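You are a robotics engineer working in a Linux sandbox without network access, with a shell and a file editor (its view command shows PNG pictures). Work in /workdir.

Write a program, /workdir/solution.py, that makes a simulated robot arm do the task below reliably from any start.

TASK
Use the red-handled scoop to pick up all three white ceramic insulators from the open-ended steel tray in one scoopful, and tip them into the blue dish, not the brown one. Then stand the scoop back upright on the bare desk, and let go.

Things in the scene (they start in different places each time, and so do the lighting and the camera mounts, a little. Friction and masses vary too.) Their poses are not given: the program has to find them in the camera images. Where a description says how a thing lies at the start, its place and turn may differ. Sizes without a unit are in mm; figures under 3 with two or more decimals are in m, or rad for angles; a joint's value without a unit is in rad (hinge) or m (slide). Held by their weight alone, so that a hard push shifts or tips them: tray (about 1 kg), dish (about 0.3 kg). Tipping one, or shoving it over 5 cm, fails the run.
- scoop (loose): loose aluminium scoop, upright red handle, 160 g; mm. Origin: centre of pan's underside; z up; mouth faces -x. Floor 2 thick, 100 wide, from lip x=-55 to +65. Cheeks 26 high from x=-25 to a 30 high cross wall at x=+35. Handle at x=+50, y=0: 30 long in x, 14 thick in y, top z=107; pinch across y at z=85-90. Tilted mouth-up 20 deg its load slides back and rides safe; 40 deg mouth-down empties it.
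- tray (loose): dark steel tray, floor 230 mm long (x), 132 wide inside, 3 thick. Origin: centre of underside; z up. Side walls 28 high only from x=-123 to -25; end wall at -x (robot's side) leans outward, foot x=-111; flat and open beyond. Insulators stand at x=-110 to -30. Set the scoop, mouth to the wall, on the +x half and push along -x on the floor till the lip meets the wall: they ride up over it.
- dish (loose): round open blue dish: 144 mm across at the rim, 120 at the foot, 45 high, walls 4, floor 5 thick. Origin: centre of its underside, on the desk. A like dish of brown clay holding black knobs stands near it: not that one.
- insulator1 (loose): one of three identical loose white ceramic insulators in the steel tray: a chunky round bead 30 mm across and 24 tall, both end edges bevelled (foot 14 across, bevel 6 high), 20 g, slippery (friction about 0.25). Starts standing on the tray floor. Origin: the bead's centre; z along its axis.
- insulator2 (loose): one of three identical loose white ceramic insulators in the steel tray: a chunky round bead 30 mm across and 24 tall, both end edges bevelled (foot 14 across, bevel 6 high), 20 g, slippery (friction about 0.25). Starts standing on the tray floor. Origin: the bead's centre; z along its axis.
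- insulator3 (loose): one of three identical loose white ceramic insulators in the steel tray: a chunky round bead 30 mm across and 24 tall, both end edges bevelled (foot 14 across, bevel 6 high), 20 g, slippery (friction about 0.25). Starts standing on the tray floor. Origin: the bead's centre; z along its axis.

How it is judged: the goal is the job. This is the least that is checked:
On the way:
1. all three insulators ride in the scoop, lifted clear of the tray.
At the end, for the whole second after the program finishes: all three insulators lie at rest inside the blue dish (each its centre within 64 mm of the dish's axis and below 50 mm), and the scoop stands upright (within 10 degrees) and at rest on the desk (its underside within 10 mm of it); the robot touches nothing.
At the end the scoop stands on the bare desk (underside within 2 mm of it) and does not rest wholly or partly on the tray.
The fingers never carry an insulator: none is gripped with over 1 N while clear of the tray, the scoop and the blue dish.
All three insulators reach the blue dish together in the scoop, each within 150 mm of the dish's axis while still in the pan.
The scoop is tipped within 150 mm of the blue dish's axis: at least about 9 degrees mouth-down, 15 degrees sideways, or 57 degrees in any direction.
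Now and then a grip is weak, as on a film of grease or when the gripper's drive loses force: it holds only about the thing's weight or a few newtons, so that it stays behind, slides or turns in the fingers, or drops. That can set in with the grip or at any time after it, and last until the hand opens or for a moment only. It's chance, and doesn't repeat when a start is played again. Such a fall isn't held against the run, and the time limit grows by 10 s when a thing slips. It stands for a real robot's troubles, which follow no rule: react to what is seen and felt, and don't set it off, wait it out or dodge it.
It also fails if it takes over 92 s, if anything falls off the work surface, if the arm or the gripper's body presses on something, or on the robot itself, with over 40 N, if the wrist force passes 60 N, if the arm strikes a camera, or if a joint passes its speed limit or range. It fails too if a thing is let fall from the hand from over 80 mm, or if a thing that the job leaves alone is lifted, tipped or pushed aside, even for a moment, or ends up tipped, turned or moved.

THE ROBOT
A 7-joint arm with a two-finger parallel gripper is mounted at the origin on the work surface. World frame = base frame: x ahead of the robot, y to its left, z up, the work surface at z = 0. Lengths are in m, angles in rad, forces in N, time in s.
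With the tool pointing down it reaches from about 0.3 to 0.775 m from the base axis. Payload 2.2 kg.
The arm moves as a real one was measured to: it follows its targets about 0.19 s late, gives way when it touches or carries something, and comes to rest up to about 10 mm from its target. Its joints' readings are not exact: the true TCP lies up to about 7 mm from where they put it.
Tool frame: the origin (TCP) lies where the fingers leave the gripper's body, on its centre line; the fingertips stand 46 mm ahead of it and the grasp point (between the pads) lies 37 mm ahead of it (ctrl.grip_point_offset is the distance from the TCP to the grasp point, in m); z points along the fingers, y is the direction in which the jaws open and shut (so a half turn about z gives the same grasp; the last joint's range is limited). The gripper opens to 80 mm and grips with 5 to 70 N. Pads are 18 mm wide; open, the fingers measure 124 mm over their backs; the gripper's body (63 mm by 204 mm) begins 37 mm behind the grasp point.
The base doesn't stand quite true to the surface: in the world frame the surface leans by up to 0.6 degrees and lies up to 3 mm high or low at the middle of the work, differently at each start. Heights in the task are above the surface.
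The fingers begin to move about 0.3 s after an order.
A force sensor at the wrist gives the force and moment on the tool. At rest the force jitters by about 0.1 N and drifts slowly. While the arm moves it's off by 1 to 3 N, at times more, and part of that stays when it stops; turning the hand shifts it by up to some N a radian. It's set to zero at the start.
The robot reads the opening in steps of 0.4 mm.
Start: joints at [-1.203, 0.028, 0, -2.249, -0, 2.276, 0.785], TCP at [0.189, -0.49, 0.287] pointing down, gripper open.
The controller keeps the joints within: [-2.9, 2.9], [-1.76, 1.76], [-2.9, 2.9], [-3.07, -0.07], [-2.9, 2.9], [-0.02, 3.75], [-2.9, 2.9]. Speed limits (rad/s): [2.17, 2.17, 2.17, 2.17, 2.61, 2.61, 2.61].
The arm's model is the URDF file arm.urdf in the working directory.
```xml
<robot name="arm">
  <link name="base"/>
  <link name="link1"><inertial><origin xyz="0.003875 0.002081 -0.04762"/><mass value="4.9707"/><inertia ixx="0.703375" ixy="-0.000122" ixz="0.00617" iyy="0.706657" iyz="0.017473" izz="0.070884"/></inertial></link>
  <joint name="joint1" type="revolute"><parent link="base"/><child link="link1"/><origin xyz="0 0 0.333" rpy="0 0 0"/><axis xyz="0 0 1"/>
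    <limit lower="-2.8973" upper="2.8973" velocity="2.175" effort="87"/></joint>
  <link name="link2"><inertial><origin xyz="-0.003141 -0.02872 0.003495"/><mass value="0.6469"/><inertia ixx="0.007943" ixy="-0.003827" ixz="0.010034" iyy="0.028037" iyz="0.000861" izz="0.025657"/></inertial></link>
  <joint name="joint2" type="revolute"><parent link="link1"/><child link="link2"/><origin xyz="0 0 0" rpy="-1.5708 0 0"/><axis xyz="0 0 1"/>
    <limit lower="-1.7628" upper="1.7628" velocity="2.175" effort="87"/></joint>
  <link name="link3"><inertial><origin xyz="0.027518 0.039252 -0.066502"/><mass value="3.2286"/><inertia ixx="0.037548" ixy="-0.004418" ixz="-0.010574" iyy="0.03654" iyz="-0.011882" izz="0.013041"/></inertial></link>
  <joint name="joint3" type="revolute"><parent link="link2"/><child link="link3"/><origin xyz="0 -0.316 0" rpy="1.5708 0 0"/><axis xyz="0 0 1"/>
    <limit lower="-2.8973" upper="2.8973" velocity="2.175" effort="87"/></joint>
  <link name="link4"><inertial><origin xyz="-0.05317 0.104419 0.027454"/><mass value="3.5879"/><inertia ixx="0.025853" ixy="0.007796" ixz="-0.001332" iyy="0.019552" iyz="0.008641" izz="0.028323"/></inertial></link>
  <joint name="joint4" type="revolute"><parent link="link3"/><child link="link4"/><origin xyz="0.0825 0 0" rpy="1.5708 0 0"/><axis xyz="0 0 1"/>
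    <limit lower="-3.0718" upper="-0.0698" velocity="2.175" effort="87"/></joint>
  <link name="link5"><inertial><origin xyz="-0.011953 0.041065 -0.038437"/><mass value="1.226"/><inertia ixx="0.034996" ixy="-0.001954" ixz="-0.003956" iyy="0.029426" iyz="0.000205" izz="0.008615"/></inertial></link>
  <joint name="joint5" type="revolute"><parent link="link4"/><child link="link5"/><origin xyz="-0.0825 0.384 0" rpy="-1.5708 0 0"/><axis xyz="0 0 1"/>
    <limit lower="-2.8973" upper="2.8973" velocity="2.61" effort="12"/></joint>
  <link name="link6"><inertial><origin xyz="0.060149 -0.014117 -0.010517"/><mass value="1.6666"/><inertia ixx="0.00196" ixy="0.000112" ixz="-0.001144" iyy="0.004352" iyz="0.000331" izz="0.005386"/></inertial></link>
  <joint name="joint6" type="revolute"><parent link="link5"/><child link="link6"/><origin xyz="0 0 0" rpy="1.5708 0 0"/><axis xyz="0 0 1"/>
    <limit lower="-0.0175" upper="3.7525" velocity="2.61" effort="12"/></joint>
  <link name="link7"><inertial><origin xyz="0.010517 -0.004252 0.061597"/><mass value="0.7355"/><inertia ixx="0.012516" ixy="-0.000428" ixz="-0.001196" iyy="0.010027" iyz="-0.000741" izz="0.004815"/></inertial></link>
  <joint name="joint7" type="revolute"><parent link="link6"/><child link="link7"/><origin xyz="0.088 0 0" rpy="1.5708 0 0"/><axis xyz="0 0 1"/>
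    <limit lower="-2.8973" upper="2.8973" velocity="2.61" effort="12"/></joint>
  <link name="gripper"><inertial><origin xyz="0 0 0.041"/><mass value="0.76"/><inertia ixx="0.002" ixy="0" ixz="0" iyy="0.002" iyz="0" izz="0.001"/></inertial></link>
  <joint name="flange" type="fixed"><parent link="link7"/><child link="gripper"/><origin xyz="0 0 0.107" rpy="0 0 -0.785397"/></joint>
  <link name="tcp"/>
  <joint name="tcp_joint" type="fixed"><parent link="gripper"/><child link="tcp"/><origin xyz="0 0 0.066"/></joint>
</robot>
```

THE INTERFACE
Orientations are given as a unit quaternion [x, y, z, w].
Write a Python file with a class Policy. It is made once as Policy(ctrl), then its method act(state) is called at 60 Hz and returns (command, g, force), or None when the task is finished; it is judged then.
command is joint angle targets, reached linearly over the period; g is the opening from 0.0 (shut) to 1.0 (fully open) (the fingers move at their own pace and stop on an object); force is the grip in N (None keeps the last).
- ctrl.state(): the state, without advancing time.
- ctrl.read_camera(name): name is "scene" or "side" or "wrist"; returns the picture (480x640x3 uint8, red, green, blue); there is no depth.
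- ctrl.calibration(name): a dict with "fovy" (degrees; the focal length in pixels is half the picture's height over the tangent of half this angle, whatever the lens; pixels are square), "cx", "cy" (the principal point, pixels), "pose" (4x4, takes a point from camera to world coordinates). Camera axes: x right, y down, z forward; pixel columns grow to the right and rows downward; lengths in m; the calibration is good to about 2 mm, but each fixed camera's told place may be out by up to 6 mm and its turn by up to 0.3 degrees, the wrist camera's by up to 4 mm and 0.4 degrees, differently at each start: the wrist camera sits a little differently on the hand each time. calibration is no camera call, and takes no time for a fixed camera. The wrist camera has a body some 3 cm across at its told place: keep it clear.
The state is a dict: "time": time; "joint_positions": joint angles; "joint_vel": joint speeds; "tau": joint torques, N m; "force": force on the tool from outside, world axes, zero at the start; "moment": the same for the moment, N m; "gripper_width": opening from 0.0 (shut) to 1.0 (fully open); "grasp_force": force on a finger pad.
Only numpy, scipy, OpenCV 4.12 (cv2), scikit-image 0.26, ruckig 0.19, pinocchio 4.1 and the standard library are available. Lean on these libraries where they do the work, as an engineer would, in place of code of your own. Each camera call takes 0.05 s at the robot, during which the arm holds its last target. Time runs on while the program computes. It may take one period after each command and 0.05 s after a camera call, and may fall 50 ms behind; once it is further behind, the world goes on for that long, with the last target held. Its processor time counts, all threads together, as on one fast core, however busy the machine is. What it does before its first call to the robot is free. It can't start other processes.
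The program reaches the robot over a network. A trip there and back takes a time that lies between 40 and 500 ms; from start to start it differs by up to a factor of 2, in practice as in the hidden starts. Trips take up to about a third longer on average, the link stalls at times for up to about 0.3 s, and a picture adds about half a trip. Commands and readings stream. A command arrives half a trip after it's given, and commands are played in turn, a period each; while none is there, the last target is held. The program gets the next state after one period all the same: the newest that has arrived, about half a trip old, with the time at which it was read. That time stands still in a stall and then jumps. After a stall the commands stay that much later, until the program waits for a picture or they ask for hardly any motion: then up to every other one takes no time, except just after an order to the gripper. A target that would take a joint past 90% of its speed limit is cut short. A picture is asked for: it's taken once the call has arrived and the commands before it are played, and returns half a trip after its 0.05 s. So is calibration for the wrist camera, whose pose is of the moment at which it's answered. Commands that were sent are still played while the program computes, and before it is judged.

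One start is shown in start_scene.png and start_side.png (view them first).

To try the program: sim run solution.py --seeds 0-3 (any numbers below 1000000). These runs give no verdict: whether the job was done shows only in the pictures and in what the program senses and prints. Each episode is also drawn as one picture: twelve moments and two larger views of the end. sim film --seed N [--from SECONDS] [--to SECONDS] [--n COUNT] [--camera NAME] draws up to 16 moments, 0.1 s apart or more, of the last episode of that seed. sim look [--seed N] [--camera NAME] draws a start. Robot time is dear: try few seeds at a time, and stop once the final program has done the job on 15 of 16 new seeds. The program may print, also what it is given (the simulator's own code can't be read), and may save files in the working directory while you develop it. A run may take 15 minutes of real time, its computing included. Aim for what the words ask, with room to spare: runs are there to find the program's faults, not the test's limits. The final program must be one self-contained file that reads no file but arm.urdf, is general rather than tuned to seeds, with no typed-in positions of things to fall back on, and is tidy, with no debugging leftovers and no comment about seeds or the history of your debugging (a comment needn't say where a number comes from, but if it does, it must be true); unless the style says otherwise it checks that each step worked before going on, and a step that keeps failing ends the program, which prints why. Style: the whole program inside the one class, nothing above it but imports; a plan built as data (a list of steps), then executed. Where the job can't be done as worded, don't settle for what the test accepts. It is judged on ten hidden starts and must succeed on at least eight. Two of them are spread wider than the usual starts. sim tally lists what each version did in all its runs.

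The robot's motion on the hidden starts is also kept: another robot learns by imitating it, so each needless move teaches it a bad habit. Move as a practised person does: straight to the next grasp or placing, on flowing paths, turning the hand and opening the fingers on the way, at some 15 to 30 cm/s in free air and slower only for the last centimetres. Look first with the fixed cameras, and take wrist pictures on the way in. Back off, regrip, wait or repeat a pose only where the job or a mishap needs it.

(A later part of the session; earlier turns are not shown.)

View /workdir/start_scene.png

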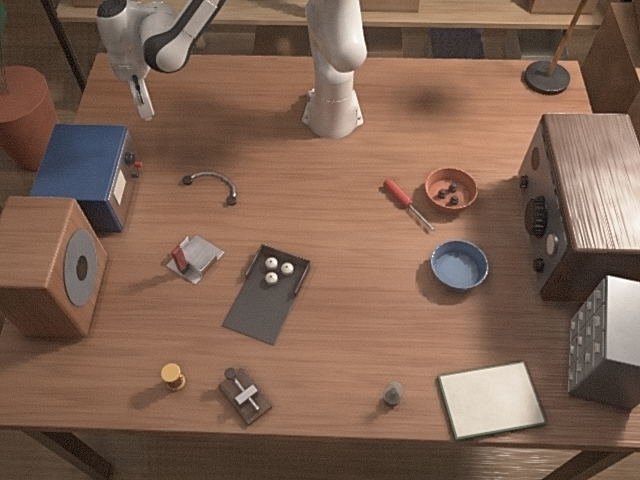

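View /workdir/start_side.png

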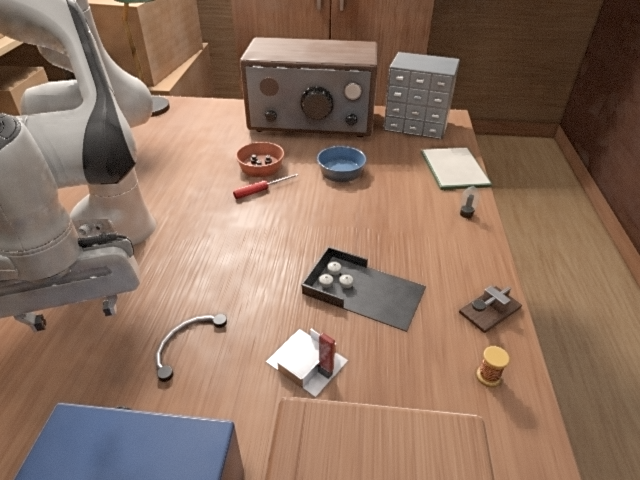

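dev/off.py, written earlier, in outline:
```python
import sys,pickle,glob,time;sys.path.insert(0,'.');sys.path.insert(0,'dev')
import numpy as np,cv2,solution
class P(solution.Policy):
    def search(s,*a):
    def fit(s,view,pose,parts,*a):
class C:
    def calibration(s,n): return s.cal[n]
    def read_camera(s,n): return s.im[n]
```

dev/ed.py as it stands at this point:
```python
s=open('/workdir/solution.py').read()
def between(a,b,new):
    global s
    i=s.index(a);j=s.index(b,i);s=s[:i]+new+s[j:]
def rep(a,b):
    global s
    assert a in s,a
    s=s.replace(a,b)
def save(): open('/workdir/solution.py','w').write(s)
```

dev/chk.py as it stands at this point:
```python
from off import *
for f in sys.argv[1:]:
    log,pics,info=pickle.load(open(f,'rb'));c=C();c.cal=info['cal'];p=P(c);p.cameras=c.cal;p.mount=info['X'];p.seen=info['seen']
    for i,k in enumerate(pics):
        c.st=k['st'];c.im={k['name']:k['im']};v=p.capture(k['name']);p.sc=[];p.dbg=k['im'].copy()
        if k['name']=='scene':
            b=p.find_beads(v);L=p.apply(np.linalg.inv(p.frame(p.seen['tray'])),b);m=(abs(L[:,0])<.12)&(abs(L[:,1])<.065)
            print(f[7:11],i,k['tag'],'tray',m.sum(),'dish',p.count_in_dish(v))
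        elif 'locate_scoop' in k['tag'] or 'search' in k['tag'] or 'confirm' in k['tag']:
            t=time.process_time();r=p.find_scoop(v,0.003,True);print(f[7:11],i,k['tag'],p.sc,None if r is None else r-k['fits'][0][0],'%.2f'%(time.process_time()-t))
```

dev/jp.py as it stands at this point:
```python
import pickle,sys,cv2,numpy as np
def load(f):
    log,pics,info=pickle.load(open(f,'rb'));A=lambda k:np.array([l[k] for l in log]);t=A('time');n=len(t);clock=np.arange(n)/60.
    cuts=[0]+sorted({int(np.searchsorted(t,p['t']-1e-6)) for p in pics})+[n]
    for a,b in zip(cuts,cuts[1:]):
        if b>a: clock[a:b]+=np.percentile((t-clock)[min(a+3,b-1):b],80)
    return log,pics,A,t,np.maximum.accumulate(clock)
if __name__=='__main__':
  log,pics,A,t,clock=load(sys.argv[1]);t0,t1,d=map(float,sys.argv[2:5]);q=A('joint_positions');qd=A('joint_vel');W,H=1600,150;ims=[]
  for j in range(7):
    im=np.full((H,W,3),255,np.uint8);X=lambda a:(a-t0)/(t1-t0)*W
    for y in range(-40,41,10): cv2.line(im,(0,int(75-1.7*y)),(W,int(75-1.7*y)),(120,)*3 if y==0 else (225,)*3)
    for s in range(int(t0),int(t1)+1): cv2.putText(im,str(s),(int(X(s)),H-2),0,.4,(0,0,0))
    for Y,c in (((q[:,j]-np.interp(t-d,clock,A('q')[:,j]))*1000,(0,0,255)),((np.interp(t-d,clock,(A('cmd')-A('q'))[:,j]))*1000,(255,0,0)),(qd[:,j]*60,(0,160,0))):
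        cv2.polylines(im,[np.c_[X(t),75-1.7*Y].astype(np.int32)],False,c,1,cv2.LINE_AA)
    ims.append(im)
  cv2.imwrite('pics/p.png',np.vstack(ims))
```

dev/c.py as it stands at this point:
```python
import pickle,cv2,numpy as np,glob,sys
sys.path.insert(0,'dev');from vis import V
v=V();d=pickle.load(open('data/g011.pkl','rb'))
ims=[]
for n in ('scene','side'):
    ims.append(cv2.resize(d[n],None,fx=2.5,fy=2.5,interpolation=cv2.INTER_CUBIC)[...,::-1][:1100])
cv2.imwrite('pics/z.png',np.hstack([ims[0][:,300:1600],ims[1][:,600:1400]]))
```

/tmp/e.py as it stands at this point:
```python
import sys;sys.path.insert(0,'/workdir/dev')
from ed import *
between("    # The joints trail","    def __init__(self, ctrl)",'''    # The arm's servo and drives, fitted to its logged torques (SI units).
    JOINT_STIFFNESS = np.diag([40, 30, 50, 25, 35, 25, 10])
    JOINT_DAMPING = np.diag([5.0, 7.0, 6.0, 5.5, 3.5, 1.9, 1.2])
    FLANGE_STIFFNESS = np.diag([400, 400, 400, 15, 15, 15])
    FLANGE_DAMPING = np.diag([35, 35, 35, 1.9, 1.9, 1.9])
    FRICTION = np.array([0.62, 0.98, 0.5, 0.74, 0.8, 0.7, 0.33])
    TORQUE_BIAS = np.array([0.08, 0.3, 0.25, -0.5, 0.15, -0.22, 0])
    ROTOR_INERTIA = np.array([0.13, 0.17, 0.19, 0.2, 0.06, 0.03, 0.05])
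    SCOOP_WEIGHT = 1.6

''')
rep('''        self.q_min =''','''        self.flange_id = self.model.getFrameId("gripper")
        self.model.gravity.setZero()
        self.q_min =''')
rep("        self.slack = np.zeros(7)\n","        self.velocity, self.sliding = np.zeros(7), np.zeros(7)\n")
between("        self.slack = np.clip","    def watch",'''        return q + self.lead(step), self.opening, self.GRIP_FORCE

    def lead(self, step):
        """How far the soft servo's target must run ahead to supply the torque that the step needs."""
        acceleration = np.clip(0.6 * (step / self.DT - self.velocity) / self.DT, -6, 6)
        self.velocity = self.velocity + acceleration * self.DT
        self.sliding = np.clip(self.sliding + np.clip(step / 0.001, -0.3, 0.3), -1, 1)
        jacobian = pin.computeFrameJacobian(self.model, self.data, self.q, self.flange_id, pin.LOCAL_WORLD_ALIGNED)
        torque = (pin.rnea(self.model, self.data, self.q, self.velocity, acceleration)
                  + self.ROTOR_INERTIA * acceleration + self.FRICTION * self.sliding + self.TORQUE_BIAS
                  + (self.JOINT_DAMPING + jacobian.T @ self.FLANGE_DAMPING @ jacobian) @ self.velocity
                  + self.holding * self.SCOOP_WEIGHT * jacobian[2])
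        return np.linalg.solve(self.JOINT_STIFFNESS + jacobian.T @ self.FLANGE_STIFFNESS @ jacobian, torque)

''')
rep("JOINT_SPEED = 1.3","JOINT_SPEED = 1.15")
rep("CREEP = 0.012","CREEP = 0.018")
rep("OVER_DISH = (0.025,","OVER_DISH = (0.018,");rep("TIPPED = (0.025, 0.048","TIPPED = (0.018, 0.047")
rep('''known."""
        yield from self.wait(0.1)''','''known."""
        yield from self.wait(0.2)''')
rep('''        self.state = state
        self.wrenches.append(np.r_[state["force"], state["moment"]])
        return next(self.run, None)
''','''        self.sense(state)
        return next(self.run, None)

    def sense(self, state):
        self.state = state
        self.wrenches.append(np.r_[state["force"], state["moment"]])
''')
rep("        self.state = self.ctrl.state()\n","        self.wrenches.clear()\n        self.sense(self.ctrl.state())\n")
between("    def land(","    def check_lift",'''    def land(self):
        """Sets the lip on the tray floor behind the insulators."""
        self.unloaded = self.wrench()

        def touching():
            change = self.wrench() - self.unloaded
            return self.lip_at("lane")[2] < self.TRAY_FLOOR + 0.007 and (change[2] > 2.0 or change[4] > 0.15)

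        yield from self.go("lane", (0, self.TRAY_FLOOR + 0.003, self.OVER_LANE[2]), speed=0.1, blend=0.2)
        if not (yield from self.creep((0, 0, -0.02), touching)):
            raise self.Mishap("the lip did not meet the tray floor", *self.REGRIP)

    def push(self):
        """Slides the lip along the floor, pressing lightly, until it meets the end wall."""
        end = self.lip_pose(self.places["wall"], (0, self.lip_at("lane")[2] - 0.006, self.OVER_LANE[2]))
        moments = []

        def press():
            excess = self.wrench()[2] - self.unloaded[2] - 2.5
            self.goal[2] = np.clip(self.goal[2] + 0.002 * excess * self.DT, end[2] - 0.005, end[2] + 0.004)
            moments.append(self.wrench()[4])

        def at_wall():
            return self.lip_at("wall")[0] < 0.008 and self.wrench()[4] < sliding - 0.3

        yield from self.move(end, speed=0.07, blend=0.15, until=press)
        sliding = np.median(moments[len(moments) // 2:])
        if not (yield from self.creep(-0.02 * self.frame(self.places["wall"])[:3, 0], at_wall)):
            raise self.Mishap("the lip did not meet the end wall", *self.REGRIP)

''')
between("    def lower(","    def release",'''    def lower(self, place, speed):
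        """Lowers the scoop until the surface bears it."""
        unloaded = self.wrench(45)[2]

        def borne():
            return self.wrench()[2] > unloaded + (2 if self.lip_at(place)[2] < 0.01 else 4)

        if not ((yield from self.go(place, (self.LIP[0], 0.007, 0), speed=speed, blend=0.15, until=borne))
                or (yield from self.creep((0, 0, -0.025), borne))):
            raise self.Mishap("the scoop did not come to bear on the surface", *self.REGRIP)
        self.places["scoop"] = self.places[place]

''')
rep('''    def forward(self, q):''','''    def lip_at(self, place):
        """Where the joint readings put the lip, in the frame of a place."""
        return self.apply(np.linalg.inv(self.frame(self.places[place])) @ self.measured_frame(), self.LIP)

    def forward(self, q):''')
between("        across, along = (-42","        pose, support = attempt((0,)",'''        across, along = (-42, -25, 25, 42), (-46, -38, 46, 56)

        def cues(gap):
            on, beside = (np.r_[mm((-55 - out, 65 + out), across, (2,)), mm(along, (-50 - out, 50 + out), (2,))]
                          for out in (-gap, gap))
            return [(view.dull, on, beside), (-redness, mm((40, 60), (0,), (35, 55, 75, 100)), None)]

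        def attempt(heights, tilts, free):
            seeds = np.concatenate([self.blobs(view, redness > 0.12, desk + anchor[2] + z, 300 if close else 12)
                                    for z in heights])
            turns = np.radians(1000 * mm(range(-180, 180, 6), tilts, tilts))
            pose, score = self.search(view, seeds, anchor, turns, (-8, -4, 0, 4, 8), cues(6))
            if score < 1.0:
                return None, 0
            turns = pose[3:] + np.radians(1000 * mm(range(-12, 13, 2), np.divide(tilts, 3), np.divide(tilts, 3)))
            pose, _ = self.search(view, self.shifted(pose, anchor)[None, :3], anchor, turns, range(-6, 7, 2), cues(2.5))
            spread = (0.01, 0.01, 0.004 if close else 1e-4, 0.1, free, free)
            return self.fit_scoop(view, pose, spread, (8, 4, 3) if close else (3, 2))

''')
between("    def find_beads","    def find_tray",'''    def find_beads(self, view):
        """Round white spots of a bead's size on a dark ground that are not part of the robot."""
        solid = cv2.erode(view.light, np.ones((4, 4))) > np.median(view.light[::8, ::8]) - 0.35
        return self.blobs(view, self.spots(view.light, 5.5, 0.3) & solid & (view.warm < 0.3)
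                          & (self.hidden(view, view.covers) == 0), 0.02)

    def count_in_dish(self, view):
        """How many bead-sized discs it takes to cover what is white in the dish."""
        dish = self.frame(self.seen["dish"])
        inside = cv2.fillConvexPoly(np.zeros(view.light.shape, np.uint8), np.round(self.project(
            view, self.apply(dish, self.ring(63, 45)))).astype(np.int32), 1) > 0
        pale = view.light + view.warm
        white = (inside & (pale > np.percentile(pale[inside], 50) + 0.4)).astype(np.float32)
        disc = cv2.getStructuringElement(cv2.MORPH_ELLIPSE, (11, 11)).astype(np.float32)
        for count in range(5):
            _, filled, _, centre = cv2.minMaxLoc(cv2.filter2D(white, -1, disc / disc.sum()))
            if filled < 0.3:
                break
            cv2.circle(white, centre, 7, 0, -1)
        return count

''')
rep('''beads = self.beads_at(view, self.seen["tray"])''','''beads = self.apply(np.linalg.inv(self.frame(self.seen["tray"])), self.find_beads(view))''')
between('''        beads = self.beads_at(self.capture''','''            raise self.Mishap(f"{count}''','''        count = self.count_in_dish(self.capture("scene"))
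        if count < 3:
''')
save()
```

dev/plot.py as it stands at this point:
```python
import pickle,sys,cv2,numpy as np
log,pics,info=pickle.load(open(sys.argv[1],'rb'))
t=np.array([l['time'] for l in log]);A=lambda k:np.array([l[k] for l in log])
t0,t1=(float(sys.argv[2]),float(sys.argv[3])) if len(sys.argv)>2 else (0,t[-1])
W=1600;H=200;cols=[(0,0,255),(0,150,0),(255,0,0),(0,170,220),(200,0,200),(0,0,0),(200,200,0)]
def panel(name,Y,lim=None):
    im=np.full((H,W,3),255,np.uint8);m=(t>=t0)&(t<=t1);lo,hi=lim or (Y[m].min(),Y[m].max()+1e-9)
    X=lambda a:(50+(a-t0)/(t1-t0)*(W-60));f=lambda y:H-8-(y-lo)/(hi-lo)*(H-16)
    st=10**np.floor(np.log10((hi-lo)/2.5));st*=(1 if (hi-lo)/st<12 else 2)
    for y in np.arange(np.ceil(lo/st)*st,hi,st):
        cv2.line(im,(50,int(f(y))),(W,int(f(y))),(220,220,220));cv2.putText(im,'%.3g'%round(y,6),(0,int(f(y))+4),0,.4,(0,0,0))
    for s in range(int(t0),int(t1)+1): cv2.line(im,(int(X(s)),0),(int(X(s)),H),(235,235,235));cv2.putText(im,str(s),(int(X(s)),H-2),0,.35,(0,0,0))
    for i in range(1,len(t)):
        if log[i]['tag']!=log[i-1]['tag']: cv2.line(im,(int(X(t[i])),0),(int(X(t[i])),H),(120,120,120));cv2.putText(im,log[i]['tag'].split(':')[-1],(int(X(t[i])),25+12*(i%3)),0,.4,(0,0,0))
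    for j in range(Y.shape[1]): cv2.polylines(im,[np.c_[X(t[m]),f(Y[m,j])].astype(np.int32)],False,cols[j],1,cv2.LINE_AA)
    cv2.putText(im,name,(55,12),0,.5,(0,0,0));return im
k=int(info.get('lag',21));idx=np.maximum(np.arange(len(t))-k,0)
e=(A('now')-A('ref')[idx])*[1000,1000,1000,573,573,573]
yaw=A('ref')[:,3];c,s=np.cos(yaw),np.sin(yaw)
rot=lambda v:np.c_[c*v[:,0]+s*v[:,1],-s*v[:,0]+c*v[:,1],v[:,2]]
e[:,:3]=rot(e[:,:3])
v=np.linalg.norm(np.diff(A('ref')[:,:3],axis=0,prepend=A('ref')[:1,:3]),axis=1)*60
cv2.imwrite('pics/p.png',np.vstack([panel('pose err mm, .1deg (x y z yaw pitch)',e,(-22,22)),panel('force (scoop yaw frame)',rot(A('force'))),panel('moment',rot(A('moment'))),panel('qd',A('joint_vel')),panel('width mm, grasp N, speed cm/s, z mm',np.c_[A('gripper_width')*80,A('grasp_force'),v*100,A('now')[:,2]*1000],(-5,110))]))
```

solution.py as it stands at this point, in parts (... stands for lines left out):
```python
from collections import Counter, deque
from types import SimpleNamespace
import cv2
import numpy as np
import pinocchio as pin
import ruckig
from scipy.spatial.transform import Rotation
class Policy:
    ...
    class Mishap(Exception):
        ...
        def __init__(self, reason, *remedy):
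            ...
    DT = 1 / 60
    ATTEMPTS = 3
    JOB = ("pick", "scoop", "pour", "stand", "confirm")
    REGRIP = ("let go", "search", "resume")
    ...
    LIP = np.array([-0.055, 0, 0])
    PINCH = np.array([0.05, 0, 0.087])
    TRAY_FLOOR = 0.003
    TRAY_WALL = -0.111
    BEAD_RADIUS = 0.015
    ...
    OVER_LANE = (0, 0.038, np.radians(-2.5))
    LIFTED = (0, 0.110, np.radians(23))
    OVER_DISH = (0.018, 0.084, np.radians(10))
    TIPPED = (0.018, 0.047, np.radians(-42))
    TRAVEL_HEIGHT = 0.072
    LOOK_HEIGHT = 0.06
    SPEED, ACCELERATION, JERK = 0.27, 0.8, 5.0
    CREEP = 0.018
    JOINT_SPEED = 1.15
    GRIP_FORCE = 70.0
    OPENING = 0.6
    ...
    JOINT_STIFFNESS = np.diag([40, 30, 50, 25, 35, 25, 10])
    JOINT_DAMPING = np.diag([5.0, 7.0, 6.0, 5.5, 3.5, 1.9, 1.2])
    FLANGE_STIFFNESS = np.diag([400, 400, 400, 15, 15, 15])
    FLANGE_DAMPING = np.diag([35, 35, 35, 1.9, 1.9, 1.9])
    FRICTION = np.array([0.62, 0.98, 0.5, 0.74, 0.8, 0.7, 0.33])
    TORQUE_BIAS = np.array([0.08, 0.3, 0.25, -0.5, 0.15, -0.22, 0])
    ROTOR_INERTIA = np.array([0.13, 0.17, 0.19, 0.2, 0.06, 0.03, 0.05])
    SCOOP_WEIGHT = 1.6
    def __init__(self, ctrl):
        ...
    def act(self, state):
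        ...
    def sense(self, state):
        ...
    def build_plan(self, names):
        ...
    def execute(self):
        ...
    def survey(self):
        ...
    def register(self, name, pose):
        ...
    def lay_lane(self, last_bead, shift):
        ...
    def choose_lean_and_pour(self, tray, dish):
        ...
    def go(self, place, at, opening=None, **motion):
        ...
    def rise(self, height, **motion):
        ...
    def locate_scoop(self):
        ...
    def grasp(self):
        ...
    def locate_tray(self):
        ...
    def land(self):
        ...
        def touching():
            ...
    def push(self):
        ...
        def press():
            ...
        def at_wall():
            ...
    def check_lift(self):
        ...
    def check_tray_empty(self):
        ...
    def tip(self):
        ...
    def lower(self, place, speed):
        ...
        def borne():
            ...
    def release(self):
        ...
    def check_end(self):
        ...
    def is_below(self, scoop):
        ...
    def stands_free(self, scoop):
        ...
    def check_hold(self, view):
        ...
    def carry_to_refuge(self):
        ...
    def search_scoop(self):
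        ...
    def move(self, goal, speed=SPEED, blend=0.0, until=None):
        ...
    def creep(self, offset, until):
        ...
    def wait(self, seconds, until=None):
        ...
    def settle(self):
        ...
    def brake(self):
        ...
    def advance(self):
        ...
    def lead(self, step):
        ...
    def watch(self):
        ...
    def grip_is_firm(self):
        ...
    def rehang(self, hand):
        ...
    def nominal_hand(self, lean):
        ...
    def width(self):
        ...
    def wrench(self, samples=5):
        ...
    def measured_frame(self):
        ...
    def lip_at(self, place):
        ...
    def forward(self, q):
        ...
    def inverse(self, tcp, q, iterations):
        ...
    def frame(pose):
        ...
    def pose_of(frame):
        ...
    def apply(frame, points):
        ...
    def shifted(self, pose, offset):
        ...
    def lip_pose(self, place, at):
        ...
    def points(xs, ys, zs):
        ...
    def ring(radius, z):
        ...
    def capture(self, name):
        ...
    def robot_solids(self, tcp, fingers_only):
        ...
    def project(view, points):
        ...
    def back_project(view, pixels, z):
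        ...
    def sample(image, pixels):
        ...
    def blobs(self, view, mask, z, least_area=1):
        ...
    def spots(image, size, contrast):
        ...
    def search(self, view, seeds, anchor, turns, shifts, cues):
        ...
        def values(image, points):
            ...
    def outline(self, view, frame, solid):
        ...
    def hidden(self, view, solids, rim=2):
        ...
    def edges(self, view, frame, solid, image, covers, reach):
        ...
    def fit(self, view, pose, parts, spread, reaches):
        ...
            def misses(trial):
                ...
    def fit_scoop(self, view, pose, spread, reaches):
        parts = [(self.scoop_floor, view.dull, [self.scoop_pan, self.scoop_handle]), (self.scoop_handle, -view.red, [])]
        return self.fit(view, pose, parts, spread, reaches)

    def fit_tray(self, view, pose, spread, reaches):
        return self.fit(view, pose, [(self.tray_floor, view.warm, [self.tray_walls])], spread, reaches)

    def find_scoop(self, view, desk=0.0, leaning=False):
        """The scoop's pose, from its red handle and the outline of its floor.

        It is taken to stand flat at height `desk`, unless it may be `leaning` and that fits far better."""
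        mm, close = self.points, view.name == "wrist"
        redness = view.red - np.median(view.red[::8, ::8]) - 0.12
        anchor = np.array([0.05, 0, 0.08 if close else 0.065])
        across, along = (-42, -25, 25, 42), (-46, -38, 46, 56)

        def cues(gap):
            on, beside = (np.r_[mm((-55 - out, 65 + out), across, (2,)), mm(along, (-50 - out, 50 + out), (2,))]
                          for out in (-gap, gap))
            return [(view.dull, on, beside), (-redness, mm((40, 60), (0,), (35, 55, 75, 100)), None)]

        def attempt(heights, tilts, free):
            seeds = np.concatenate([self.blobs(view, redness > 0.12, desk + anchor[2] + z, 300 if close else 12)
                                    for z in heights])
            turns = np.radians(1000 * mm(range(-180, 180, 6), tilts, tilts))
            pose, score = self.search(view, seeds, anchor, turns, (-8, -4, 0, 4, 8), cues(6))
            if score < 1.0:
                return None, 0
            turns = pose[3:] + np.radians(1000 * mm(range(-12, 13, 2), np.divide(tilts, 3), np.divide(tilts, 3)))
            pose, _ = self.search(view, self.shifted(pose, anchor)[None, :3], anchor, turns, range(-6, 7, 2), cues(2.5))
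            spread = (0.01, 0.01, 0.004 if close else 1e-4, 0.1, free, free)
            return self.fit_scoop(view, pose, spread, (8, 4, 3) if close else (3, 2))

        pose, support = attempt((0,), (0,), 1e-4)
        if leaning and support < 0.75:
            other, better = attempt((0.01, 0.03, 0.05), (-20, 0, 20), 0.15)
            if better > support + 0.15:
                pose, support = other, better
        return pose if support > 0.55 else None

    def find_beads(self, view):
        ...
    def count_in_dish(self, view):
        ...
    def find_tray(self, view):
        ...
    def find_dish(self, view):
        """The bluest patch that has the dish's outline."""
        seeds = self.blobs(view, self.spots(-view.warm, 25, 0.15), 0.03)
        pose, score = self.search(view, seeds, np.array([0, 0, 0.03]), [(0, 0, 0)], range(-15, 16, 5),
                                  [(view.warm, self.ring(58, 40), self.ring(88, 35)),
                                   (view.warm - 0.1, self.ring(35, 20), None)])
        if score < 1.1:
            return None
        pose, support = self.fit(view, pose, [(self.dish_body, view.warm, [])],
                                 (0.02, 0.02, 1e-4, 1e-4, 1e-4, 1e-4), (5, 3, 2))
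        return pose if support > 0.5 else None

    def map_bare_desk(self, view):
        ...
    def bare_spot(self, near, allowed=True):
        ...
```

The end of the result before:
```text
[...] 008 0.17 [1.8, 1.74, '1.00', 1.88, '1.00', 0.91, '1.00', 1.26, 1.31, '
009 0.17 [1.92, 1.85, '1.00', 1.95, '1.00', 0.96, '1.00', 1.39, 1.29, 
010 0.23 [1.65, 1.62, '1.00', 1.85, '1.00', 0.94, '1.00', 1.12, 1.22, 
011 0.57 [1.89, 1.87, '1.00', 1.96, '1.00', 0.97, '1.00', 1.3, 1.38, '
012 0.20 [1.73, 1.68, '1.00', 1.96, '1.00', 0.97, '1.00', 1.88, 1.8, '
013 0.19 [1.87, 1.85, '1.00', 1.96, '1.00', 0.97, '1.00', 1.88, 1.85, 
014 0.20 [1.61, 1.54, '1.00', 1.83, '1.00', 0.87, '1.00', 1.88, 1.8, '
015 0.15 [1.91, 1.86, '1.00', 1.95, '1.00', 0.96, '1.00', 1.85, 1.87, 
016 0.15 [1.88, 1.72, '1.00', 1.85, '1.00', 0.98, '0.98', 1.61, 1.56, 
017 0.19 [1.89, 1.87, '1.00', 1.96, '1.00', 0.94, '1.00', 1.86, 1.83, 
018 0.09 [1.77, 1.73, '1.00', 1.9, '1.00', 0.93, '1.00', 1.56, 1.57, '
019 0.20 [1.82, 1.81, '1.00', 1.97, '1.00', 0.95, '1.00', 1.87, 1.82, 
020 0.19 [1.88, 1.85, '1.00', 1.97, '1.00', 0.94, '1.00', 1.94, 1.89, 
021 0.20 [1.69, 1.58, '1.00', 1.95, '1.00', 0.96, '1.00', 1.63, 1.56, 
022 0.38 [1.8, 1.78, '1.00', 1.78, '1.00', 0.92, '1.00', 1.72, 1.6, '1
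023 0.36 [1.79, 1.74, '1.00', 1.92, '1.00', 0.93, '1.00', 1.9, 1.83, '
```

```bash
cd /workdir; cat > dev/dd.py <<'E'
from off import *
rows=[]
for f in sys.argv[1:]:
    log,pics,info=pickle.load(open(f,'rb'));c=C();c.cal=info['cal'];p=P(c);p.cameras=c.cal;p.mount=info['X'];p.seen=info['seen'];V=[]
    for k in (pics[0],pics[-1]): c.st=k['st'];c.im={k['name']:k['im']};V.append(p.capture('scene'))
    u=np.round(p.project(V[1],p.seen['dish'][None,:3]+[0,0,.03])[0]).astype(int);cut=lambda a:cv2.resize(a[u[1]-35:u[1]+35,u[0]-35:u[0]+35],None,fx=4,fy=4,interpolation=0)
    g=lambda a,lo,hi: cut(cv2.applyColorMap(np.clip((a-lo)/(hi-lo)*255,0,255).astype(np.uint8),cv2.COLORMAP_TURBO))
    rows.append(np.hstack([cut(pics[-1]['im'][...,::-1]),g(V[1].warm,-.5,.5),g(V[1].light,4,5.6),g(V[1].warm-V[0].warm,-.2,.8),g(V[1].light-V[0].light,-.4,1.6)]))
cv2.imwrite('pics/z.png',np.vstack(rows));print('ok')
E
python dev/dd.py logs/r_e73c.pkl logs/r_526c.pkl
```

View /workdir/pics/z.png

```text
ok
```

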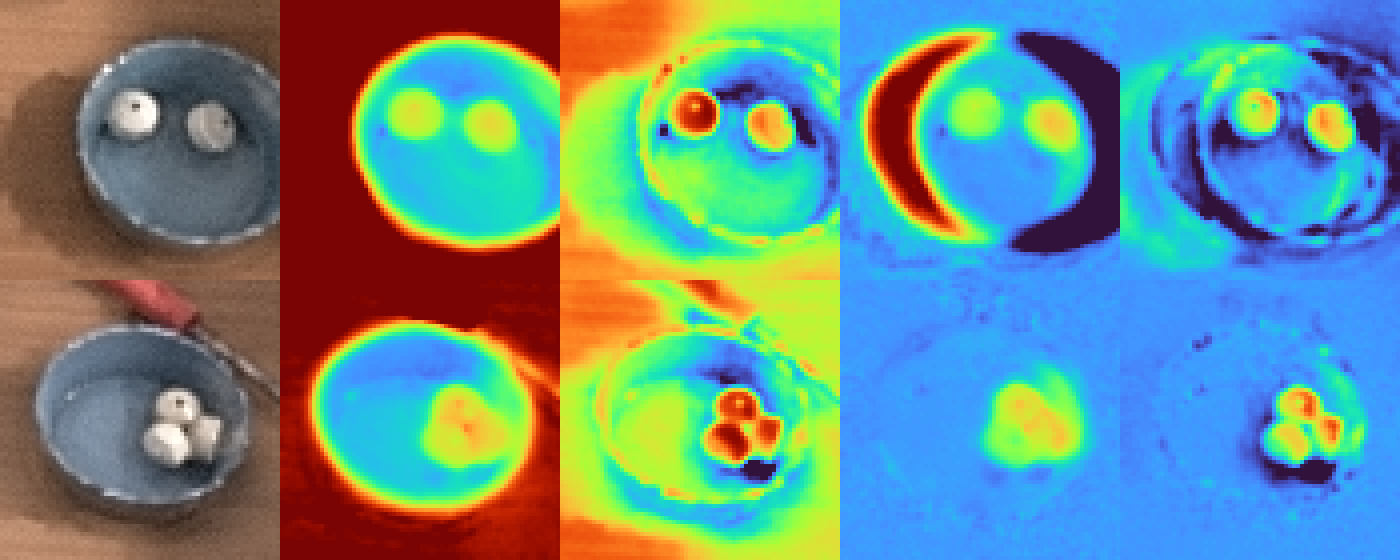

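```bash
cd /workdir; cat > /tmp/e.py <<'E'
import sys;sys.path.insert(0,'/workdir/dev')
from ed import *
between('''        dish = self.frame(self.seen["dish"])''','''        disc = cv2''','''        dish = self.frame(self.fit_dish(view, self.seen["dish"], (14, 6, 3))[0])
        rim = np.round(self.project(view, self.apply(dish, self.ring(63, 45)))).astype(np.int32)
        inside = cv2.fillConvexPoly(np.zeros(view.light.shape, np.uint8), rim, 1) > 0
        white = (inside & (view.warm > np.median(view.warm[inside]) + 0.14)
                 & (view.light > np.median(view.light[inside]) + 0.25)).astype(np.float32)
''')
rep('''self.fit(view, pose, [(self.dish_body, view.warm, [])],
                                 (0.02, 0.02, 1e-4, 1e-4, 1e-4, 1e-4), (5, 3, 2))''','self.fit_dish(view, pose, (5, 3, 2))')
rep('''    def find_scoop(''','''    def fit_dish(self, view, pose, reaches):
        return self.fit(view, pose, [(self.dish_body, view.warm, [])], (0.02, 0.02, 1e-4, 1e-4, 1e-4, 1e-4), reaches)

    def find_scoop(''')
save()
E
python /tmp/e.py; python dev/chk.py logs/r_*.pkl | grep dish; python dev/mk.py dev/run.py; cp dev/run.py dev/run_t.py; cat >> dev/run_t.py <<'E'
    def locate_scoop(s):
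        yield from super().locate_scoop()
        a=s.places['scoop'];yield from s.wait(.4);b=s.find_scoop(s.capture('wrist'),a[2]);print('second look differs by',(b-a)*1000)
    def locate_tray(s):
        yield from super().locate_tray()
        a=s.places['tray'];yield from s.wait(.2);yield from super().locate_tray();print('second look differs by',(s.places['tray']-a)*1000)
E
time sim run dev/run_t.py --seeds 2-4
```

```text
526c 0 : tray 3 dish 0
526c 4 pour:check_tray_empty tray 0 dish 0
526c 16 pour:check_tray_empty tray 0 dish 0
526c 19 confirm:check_end tray 0 dish 3
7b36 0 : tray 3 dish 0
e73c 0 : tray 3 dish 0
e73c 7 pour:check_tray_empty tray 0 dish 0
e73c 10 confirm:check_end tray 0 dish 2
seed 2: ran (24.97 s, 0.18 s of it while the program computed)
  peaks (forces smoothed over 0.04 s; joint_speed as a share of its limit): {'wrist_N': 7.3, 'joint_speed': 0.74}
  printed:
    second look differs by [ 0.0688 -0.0439  0.2659  0.7321  0.0002 -0.    ]
    second look differs by [ 0.0709  0.0552  0.2462 -1.1209 -0.0002 -0.0001]
    Done: three insulators are in the blue dish and the scoop stands on the desk.
    logs/r_e8b6.pkl lean 0 locate_sco2 [  2   0   3 -12] 1.00 | locate_sco2 [  0   1   0 -11] 1.00 | locate_tra2 [2 1 0 1] 0.92 | locate_tra1 [  9   0   2 -31] 1.00 | locate_tra1 [  0   0   2 -20] 0.49 | locate_tra2 [0 0 0 1] 0.96 | locate_tra1 [ 0  0  0 -1] 1.00 | locate_tra1 [12  0  0 -1] 1.00 | check_lift2 [0 0 1 1] 0.85 | tip2 [-1  0 -1  3] 0.93 | check_end2 [ 0  0 -2  4] 0.90
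seed 3: ran (25.02 s, 0.09 s of it while the program computed)
  peaks (forces smoothed over 0.04 s; joint_speed as a share of its limit): {'wrist_N': 4.73, 'joint_speed': 0.75}
  printed:
    second look differs by [ 0.0794  0.0255  0.2901  1.0594 -0.     -0.0001]
    second look differs by [-0.0015  0.0231 -0.0763 -2.2975 -0.     -0.    ]
    Done: three insulators are in the blue dish and the scoop stands on the desk.
    logs/r_776c.pkl lean 0.15 locate_sco2 [ 2  2  4 -3] 0.98 | locate_sco2 [ 2  0  0 -1] 0.98 | locate_tra2 [ 1  1  0 10] 0.98 | locate_tra1 [  9   3   0 -26] 1.00 | locate_tra1 [  0   3   1 -19] 0.51 | locate_tra2 [0 0 0 4] 0.97 | locate_tra1 [ 0  0  0 -2] 1.00 | locate_tra1 [12  0  0 -2] 1.00 | check_lift2 [0 0 0 1] 0.94 | tip2 [-1  0 -1 -8] 0.93 | check_end2 [  1   0  -2 -13] 0.87
seed 4: ran (25.09 s, 0.16 s of it while the program computed)
  peaks (forces smoothed over 0.04 s; joint_speed as a share of its limit): {'wrist_N': 4.27, 'joint_speed': 0.7}
  printed:
    second look differs by [ 0.0716 -0.1735  0.6434  1.2547  0.     -0.0002]
    second look differs by [-0.001   0.035  -0.0269 -0.8438  0.     -0.    ]
    Done: three insulators are in the blue dish and the scoop stands on the desk.
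    logs/r_dbb9.pkl lean 0 locate_sco2 [ 1  0  4 39] 0.94 | locate_sco2 [ 2 -1  1  6] 0.94 | locate_tra2 [1 1 0 6] 0.98 | locate_tra1 [  0  -4   0 -26] 1.00 | locate_tra1 [ 12  -4   0 -26] 1.00 | locate_tra2 [0 0 0 3] 0.96 | locate_tra1 [ 0  0  0 -1] 1.00 | locate_tra1 [12  0  0 -1] 1.00 | check_lift2 [ 0  0  0 -1] 0.94 | tip2 [-1  0 -1  3] 0.85 | check_end2 [ 1  2  0 21] 0.88
seed 2 drawn, picture: /workdir/pics/film_31_2.png
seed 3 drawn, picture: /workdir/pics/film_31_3.png
seed 4 drawn, picture: /workdir/pics/film_31_4.png
3 run

real	1m34.275s
user	0m0.051s
sys	0m0.009s
```

```bash
cd /workdir; sed -i "s/k=int(info.get('lag',21));idx=np.maximum(np.arange(len(t))-k,0)/sys.path.insert(0,'dev');from jp import load;clock=load(sys.argv[1])[4];dl=lambda d:np.array([np.interp(t-d,clock,c) for c in A('ref').T]).T;d=min(np.arange(.1,.5,.005),key=lambda d:np.abs(A('now')-dl(d)).mean());print('delay',d)/; s/A('ref')\[idx\]/dl(d)/" dev/plot.py; python dev/plot.py logs/r_e8b6.pkl
```

View /workdir/pics/p.png

View /workdir/pics/film_31_3.png

```text
delay 0.2650000000000001
```

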